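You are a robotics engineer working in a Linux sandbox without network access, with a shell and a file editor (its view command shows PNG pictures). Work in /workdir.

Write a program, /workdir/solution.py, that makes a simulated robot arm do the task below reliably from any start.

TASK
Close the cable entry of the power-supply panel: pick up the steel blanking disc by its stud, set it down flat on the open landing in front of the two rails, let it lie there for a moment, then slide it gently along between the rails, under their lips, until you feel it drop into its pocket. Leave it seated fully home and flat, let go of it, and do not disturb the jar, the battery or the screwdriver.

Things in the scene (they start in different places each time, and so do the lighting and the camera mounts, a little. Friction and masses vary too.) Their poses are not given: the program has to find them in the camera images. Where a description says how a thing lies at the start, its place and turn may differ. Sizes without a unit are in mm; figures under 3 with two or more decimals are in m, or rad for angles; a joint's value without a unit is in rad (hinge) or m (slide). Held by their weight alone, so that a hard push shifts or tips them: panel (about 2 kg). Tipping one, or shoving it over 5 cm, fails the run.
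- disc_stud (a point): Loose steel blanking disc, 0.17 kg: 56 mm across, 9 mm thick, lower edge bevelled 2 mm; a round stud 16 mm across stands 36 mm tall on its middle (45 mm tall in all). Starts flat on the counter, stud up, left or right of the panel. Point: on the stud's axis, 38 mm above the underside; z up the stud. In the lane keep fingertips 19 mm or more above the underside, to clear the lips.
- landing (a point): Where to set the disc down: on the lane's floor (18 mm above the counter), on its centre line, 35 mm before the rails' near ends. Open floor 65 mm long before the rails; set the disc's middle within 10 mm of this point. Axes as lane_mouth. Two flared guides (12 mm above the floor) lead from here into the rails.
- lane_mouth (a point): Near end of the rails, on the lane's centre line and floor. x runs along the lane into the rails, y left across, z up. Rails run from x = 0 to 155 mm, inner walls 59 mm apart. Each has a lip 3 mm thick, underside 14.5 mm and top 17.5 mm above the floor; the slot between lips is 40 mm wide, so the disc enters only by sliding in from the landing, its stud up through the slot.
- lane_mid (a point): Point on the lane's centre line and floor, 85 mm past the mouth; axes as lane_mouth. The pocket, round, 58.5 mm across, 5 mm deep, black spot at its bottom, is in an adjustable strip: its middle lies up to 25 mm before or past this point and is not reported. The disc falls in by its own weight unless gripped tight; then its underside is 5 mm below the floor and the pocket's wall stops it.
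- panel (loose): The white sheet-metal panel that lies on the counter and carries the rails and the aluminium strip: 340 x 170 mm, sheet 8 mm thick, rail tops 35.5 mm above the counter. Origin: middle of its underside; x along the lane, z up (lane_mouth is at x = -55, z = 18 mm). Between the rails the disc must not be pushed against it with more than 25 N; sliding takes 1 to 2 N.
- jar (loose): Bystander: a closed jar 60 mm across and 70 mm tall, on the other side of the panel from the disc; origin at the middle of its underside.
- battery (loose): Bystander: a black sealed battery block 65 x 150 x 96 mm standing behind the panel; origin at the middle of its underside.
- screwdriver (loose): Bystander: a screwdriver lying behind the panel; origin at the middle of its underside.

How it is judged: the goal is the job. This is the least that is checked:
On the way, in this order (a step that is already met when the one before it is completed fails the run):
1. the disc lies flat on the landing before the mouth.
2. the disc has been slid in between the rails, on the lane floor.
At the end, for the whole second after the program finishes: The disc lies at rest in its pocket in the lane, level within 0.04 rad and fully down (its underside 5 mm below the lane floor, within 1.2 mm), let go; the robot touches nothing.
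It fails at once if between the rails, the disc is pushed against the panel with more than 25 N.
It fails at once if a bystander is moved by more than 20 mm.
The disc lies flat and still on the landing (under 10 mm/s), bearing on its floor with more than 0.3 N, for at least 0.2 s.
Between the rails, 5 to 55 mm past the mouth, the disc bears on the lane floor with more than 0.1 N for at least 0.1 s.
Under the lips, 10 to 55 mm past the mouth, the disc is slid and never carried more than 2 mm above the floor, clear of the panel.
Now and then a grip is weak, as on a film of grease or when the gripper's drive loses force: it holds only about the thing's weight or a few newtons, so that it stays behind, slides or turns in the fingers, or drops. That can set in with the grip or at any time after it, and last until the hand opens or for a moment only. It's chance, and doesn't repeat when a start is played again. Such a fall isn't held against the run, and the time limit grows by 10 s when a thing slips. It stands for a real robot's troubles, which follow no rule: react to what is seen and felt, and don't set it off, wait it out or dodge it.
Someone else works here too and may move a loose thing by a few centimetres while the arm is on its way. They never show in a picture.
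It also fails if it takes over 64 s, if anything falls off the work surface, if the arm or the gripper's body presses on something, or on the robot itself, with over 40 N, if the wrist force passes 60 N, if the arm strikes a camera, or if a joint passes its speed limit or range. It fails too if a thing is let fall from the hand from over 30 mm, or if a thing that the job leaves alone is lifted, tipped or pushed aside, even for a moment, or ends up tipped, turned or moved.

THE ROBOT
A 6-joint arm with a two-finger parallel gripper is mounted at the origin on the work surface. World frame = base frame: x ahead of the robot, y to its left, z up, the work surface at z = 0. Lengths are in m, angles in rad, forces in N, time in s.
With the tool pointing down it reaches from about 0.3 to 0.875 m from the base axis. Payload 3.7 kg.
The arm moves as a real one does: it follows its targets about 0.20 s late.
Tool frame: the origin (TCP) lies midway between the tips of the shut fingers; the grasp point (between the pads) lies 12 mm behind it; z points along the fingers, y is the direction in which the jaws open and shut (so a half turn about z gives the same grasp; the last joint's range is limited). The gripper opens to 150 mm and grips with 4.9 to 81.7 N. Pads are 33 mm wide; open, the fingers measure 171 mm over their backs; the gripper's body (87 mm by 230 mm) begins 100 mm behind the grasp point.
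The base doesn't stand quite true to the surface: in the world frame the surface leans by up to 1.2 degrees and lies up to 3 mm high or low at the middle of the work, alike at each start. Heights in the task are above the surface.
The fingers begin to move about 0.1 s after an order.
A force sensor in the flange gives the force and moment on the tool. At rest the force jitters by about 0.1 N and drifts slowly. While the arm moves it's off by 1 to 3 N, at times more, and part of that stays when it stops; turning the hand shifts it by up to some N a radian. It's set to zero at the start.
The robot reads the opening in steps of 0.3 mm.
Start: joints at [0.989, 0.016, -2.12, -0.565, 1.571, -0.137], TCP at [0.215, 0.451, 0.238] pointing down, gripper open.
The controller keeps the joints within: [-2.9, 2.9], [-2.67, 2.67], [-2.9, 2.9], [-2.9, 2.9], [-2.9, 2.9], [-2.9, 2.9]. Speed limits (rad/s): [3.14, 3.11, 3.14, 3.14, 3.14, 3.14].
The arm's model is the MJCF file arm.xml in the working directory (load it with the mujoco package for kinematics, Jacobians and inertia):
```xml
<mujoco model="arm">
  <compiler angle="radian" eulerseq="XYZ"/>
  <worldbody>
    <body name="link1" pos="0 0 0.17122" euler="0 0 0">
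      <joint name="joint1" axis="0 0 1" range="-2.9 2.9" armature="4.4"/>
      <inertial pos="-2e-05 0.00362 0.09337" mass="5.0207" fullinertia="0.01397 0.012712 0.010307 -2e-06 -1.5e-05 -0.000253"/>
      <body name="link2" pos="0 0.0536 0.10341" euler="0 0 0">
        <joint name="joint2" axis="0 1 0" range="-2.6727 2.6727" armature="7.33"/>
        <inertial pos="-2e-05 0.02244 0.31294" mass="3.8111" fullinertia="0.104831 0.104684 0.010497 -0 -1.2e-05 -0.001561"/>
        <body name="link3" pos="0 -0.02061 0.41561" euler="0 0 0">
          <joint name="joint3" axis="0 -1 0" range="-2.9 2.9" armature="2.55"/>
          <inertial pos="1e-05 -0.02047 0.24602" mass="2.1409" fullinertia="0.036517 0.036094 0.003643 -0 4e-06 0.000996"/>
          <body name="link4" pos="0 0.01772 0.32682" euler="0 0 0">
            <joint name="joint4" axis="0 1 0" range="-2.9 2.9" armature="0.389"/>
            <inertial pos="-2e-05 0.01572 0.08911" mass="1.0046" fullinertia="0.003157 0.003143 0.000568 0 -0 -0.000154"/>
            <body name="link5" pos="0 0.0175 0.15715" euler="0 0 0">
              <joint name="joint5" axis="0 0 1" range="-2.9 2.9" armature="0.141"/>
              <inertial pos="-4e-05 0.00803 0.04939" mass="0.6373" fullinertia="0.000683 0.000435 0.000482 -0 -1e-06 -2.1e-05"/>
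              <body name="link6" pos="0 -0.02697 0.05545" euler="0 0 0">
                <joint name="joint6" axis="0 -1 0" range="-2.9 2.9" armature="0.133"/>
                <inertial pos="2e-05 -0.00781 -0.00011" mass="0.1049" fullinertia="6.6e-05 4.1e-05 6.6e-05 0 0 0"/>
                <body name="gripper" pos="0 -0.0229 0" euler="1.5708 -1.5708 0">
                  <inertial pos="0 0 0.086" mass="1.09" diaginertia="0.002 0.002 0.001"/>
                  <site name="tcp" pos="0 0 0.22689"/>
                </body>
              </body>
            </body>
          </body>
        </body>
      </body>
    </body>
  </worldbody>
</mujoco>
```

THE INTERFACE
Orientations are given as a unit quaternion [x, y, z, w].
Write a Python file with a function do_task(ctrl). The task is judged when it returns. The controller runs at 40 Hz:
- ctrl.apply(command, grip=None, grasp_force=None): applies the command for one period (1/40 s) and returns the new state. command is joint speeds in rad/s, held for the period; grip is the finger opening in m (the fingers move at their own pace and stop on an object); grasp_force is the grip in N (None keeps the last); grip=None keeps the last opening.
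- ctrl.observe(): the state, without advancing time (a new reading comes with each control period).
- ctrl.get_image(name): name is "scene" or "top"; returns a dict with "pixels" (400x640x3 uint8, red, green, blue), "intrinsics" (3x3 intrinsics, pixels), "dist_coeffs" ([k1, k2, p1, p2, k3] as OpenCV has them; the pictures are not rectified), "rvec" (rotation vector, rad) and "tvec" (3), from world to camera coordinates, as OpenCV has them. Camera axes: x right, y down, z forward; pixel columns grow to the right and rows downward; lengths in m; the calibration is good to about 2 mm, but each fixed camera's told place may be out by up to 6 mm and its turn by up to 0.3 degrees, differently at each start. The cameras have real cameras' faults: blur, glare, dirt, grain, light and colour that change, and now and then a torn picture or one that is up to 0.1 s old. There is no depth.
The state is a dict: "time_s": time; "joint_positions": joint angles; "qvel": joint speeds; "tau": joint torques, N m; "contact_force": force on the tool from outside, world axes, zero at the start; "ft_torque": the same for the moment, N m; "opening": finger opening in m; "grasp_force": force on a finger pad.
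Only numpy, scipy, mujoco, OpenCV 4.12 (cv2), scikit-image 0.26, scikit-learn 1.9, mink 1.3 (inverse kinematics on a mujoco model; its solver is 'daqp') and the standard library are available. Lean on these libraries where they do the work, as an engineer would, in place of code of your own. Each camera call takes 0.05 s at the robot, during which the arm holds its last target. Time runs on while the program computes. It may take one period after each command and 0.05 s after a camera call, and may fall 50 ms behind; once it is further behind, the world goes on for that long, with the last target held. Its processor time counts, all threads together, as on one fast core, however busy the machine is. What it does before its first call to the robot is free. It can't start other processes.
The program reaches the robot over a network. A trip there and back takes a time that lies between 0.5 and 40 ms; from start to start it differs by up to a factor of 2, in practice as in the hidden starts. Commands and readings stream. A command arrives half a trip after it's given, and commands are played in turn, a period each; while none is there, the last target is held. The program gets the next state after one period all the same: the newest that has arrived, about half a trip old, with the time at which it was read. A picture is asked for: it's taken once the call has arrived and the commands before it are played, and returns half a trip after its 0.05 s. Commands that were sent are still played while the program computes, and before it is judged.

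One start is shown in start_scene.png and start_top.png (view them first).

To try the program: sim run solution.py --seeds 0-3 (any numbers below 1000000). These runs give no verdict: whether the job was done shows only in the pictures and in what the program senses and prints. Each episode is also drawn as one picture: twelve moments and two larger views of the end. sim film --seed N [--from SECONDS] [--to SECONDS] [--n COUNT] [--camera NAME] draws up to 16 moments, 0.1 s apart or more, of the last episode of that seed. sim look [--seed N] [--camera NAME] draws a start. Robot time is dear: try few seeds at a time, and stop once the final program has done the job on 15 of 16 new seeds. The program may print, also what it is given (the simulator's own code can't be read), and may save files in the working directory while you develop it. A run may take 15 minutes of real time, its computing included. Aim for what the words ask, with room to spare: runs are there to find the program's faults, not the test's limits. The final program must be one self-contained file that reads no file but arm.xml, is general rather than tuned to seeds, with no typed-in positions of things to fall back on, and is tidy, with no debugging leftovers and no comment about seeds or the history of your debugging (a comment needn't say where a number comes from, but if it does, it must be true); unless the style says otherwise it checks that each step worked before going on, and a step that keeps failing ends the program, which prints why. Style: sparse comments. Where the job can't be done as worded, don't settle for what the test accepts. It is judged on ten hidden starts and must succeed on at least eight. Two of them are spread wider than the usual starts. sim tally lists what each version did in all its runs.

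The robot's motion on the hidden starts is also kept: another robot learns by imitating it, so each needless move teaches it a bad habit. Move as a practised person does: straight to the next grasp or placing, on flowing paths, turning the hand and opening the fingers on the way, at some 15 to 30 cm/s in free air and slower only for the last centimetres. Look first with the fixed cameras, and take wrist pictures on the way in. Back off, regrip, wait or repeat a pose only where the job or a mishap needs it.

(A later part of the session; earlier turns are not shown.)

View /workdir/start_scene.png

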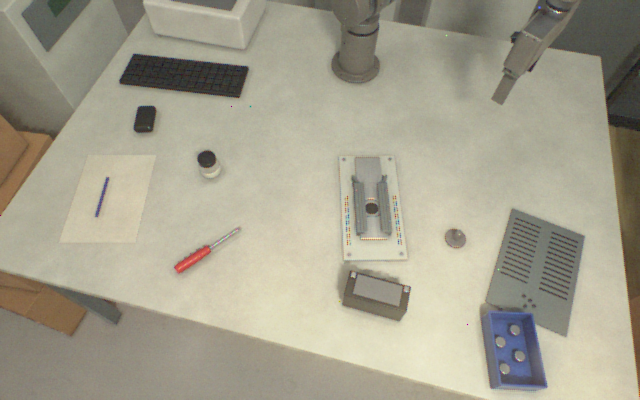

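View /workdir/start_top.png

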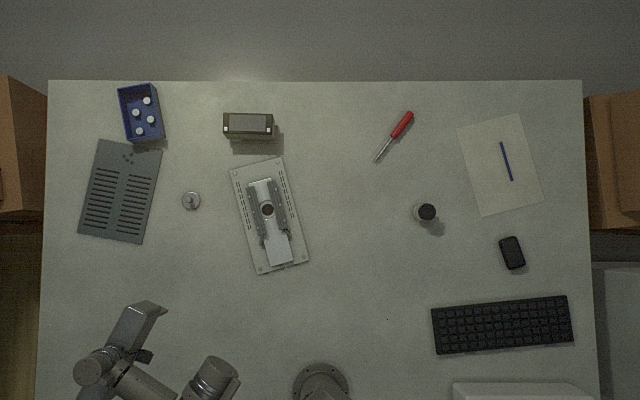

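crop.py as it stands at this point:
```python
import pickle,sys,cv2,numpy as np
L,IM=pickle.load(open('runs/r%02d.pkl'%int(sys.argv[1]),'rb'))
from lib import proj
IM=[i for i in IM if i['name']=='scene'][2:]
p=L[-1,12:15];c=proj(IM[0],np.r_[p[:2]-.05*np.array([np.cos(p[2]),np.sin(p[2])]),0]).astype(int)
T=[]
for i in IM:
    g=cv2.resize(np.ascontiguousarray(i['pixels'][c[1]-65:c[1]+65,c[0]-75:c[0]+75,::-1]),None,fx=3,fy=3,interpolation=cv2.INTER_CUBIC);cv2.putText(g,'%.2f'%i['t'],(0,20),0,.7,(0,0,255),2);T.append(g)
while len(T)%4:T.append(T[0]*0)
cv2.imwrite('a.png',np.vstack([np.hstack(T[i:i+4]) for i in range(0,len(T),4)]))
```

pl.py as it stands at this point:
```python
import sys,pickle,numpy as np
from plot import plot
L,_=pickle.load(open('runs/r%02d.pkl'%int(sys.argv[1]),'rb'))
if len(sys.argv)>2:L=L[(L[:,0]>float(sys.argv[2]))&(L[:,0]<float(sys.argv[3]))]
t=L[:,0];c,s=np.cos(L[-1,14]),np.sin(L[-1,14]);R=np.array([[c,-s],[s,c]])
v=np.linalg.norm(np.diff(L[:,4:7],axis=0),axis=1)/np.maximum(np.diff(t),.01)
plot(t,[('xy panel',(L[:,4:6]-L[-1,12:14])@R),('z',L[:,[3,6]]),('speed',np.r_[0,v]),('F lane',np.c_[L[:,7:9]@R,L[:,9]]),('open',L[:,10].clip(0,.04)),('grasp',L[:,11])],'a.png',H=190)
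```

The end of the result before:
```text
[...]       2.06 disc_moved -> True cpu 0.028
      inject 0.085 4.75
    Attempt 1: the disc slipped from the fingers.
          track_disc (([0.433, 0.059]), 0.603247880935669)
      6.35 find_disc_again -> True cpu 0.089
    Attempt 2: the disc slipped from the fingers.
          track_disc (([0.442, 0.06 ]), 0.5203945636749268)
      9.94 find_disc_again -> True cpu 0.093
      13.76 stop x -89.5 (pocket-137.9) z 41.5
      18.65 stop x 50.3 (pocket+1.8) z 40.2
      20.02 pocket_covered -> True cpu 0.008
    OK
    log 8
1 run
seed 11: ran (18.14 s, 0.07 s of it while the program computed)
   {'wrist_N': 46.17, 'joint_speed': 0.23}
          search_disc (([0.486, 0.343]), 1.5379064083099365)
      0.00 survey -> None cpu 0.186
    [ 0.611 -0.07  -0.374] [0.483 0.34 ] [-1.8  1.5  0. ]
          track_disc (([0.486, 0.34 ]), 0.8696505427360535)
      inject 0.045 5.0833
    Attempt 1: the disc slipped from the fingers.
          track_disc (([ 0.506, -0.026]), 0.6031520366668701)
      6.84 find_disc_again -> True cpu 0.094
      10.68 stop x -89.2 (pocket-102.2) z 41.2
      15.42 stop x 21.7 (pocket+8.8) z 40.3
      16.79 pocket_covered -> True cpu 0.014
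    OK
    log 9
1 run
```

```bash
cd /workdir; python crop.py 8; mv a.png b.png; python crop.py 9; mv a.png c.png; python pl.py 9 4 12
```

View /workdir/b.png

View /workdir/c.png

View /workdir/a.png

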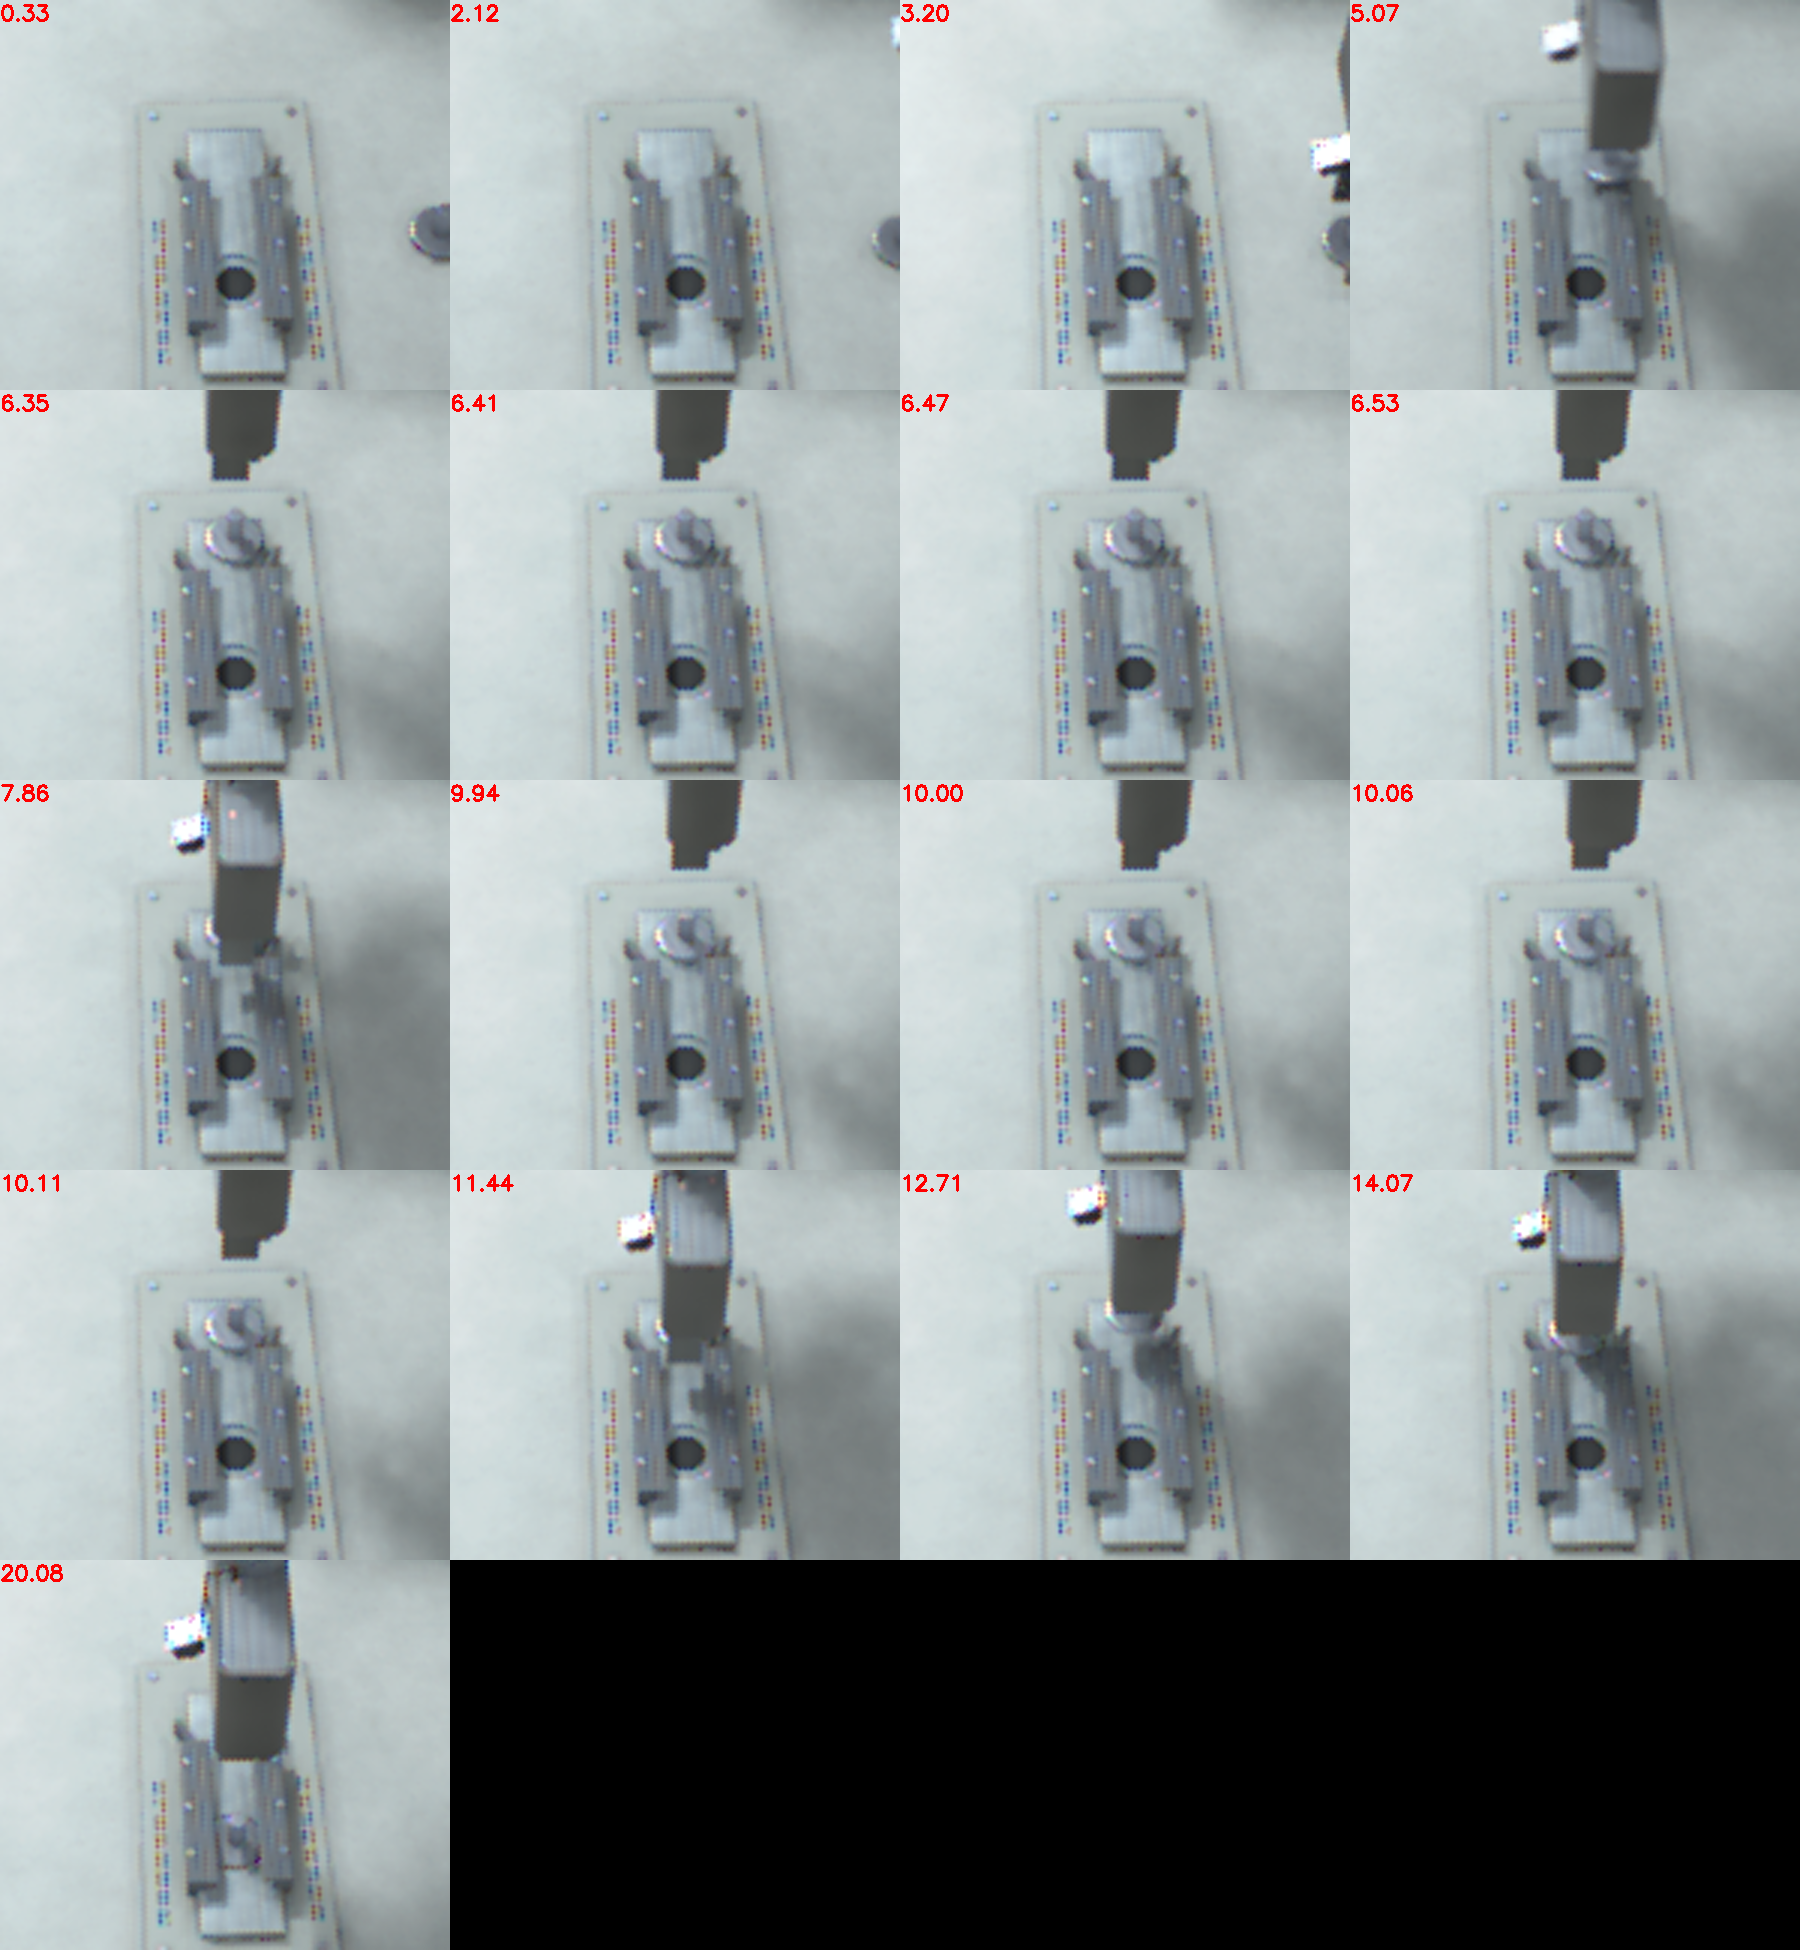

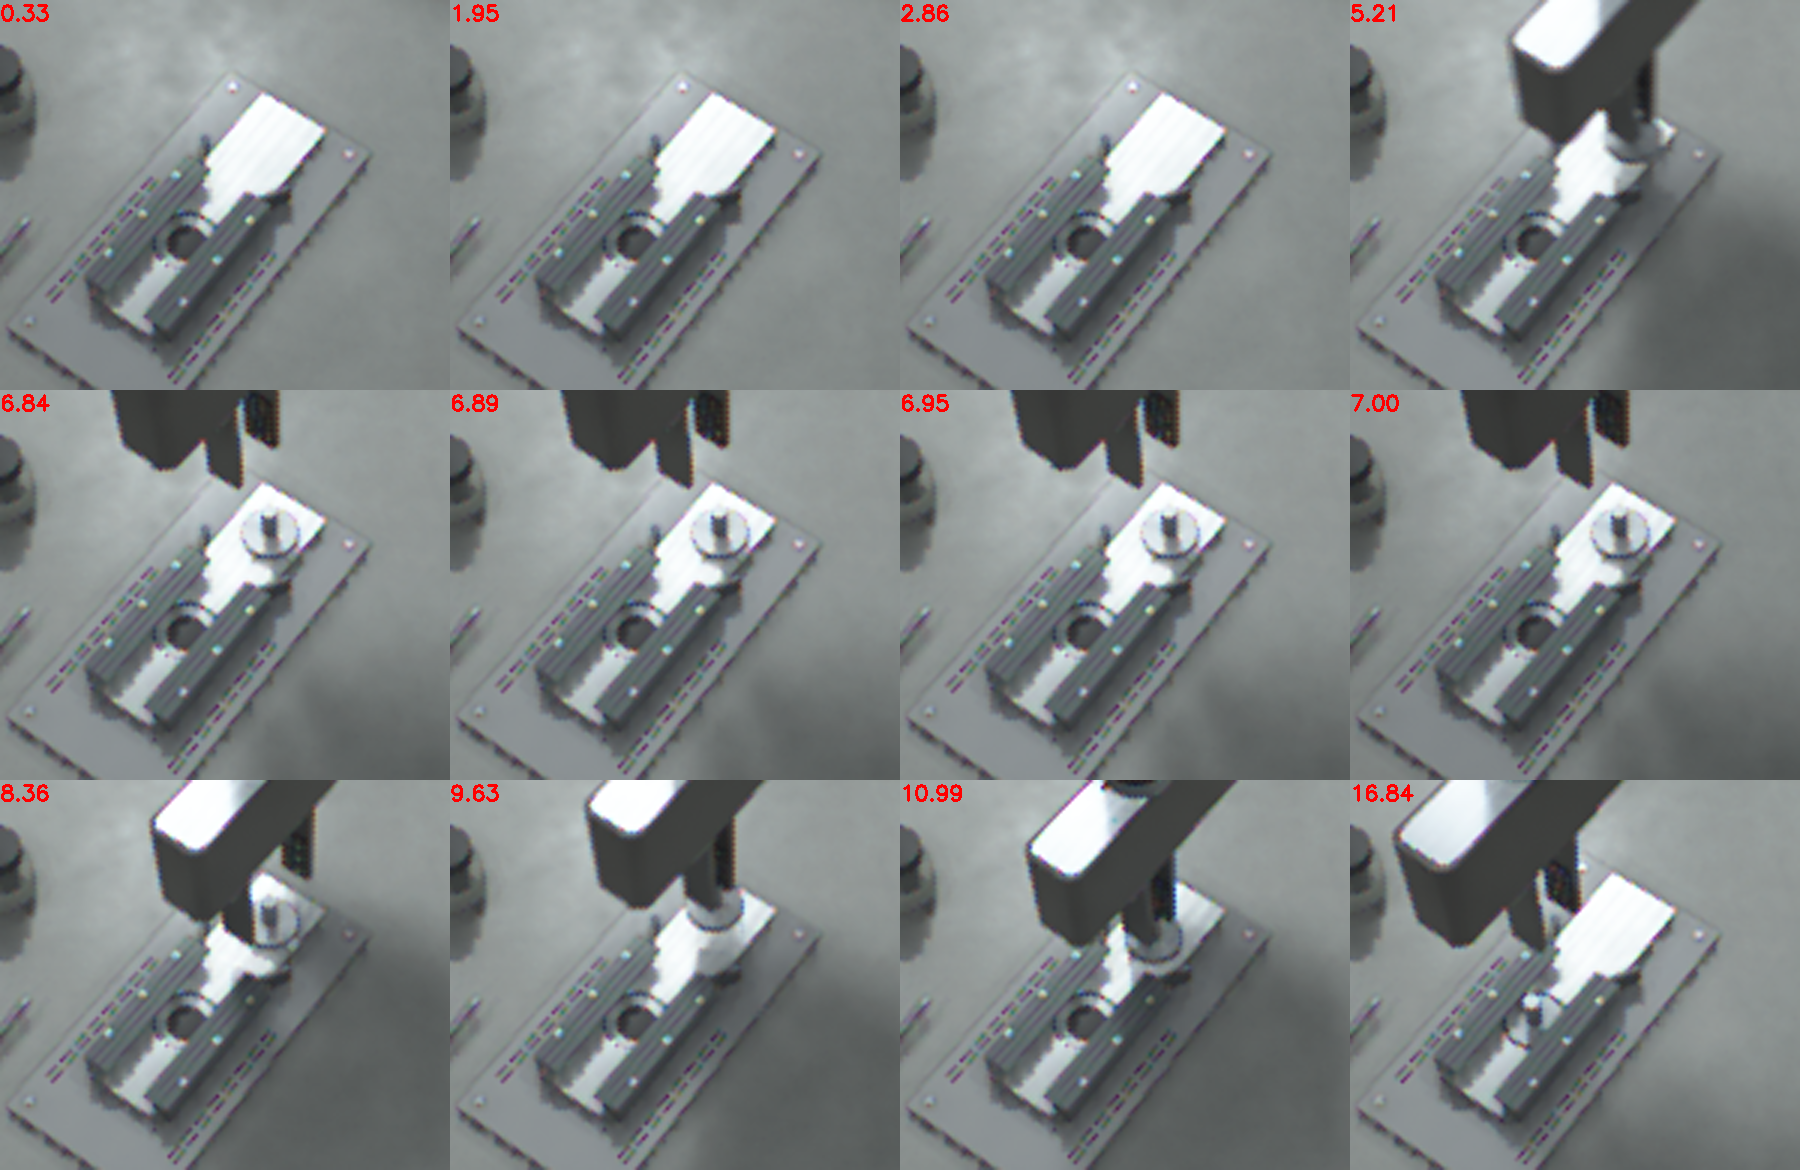

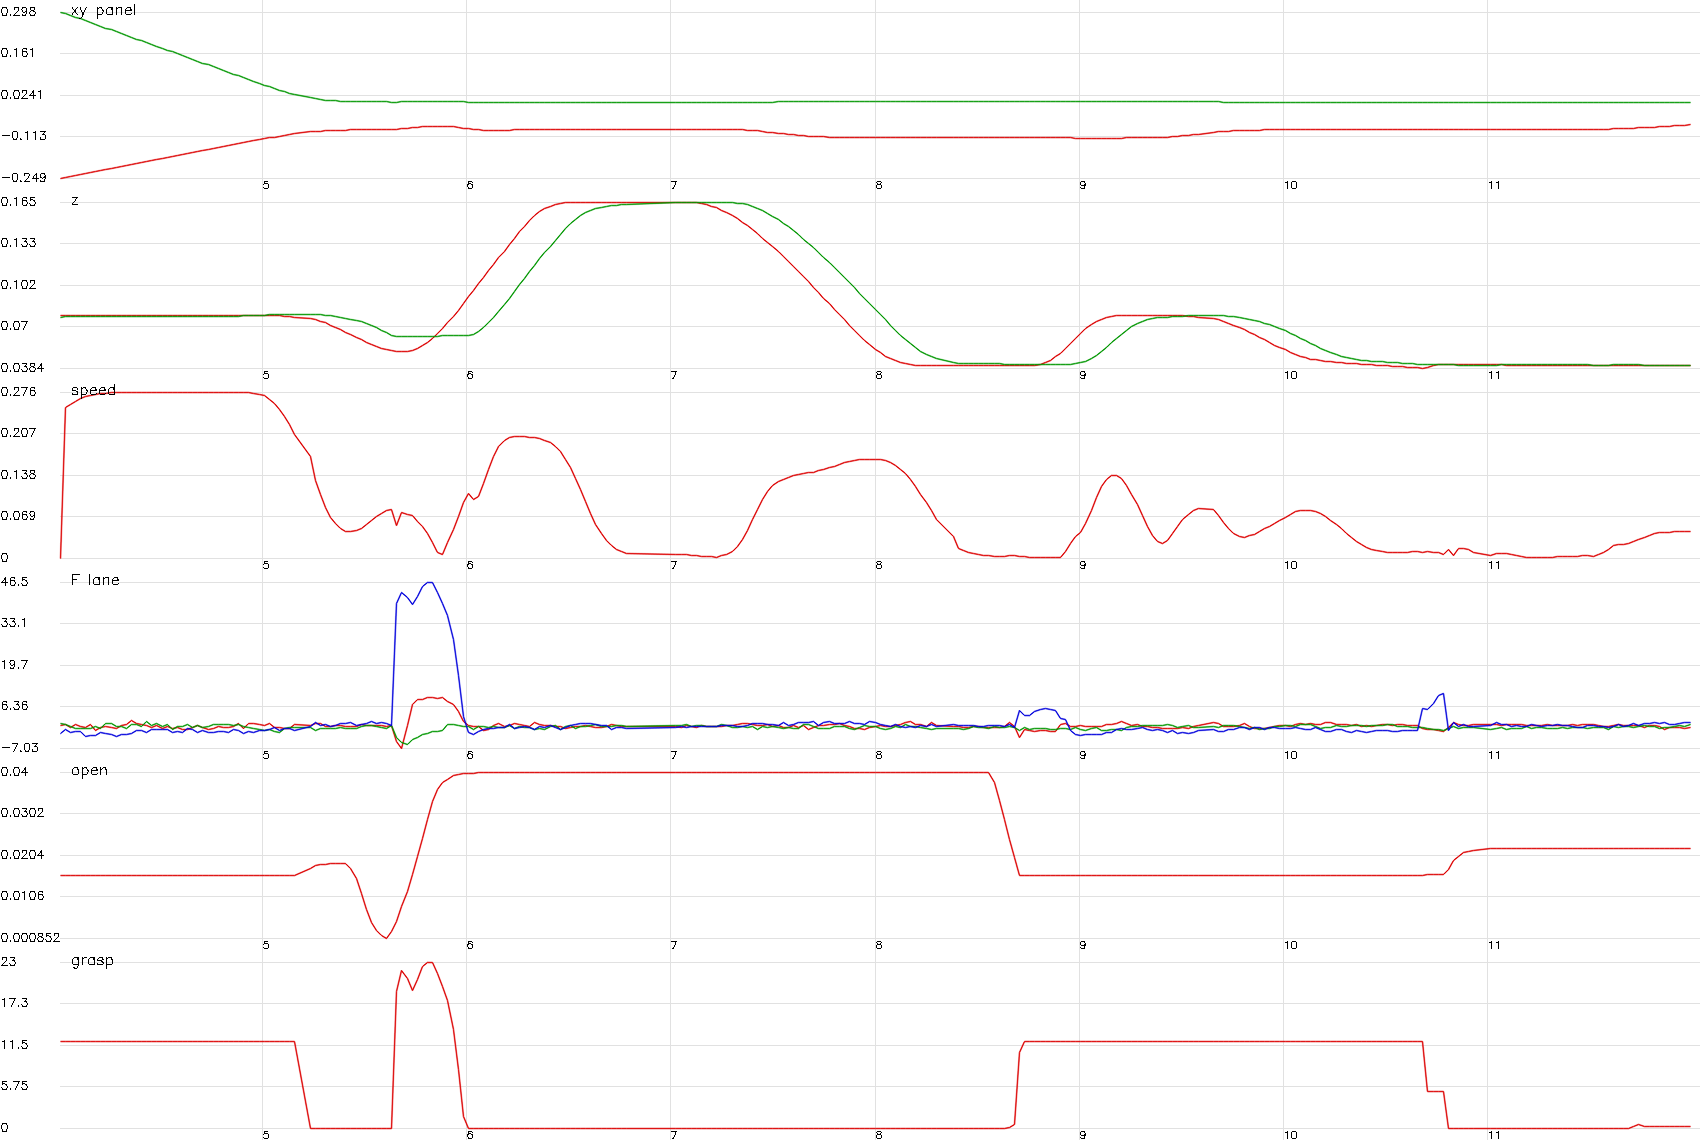

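```bash
cd /workdir; python -c "
import pickle,numpy as np
np.set_printoptions(suppress=True,linewidth=200,precision=1)
L,_=pickle.load(open('runs/r08.pkl','rb'));c,s=np.cos(L[-1,14]),np.sin(L[-1,14]);R=np.array([[c,-s],[s,c]])
X=np.c_[L[:,0],((L[:,4:6]-L[-1,12:14])@R)*1e3,L[:,6]*1e3,L[:,7:9]@R,L[:,9],L[:,10]*1e3,L[:,11]]
print(X[(X[:,0]>7.9)&(X[:,0]<9.2)][::2]);print(X[(X[:,0]>11.7)&(X[:,0]<12.1)][::3])"
```

```text
[[  7.9 -92.3   7.8  41.8   3.5  -1.6  -0.4  69.    0. ]
 [  8.  -91.9   7.8  41.5   3.1  -1.3  -0.1  60.8   0. ]
 [  8.  -91.5   7.8  41.6   3.4  -1.5   0.4  52.3   0. ]
 [  8.1 -91.2   7.8  41.7   3.2  -1.6   0.2  43.5   0. ]
 [  8.1 -91.1   7.8  41.7   2.9  -1.    0.1  34.6   0. ]
 [  8.2 -91.1   7.9  41.7   3.   -1.8  -0.   25.8   0. ]
 [  8.2 -91.2   7.9  41.6   2.3  -2.3   0.5  17.    0.1]
 [  8.3 -91.1   7.9  41.6   2.5  -1.8   1.8  15.6  12. ]
 [  8.3 -91.    7.9  41.5   2.1  -1.8   3.4  15.6  12. ]
 [  8.4 -91.    7.9  41.5   2.3  -1.9   4.6  15.6  12. ]
 [  8.4 -91.    7.9  41.5   3.6  -2.3   0.7  15.6  12. ]
 [  8.5 -91.4   8.   41.4   4.1  -1.6   1.1  15.6  12. ]
 [  8.5 -92.8   8.4  41.7   3.1  -1.3  -2.2  15.6  12. ]
 [  8.6 -94.    8.7  43.6   2.4  -1.3  -2.8  15.6  12. ]
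 [  8.6 -94.3   8.9  47.7   3.8  -1.1  -1.8  15.6  12. ]
 [  8.7 -94.    9.   53.6   3.   -0.7  -2.3  15.3  12. ]
 [  8.7 -93.2   8.9  60.3   3.4  -1.3  -2.2  14.5  11.7]
 [  8.8 -92.2   8.8  66.8   3.4  -0.    0.1   5.4   0. ]
 [  8.8 -91.3   8.6  72.1   4.2  -0.6   0.4   2.    0. ]
 [  8.9 -90.9   8.6  75.5   3.8  -0.5   0.5   1.7   0. ]
 [  8.9 -91.    8.4  77.3   3.9  -1.   -0.4   6.8   0. ]
 [  9.  -91.3   8.3  78.    4.1  -1.5  -0.1  14.5   0. ]
 [  9.  -91.7   8.1  78.2   4.1  -1.5  -0.5  23.    0. ]
 [  9.1 -92.1   7.9  78.4   4.1  -1.5  -0.9  31.8   0. ]
 [  9.1 -92.6   7.9  79.2   4.   -1.9  -0.7  37.2   0. ]
 [  9.2 -93.    7.8  81.1   3.4  -1.7  -1.2  38.9   0. ]]
[[ 11.7 -82.2   6.2  41.7   3.4  -1.7   0.1  30.1   0. ]
 [ 11.8 -82.3   6.3  41.6   3.   -1.9   0.4  17.    0.1]
 [ 11.9 -82.2   6.3  41.5   2.2  -1.9   2.6  15.6  12. ]
 [ 11.9 -82.1   6.3  41.5   2.2  -1.8   4.2  15.6  12. ]
 [ 12.  -82.2   6.4  41.5   4.3  -2.6   2.2  15.6  12. ]
 [ 12.1 -83.8   6.8  41.8   3.3  -1.4  -3.5  15.6  12. ]]
```

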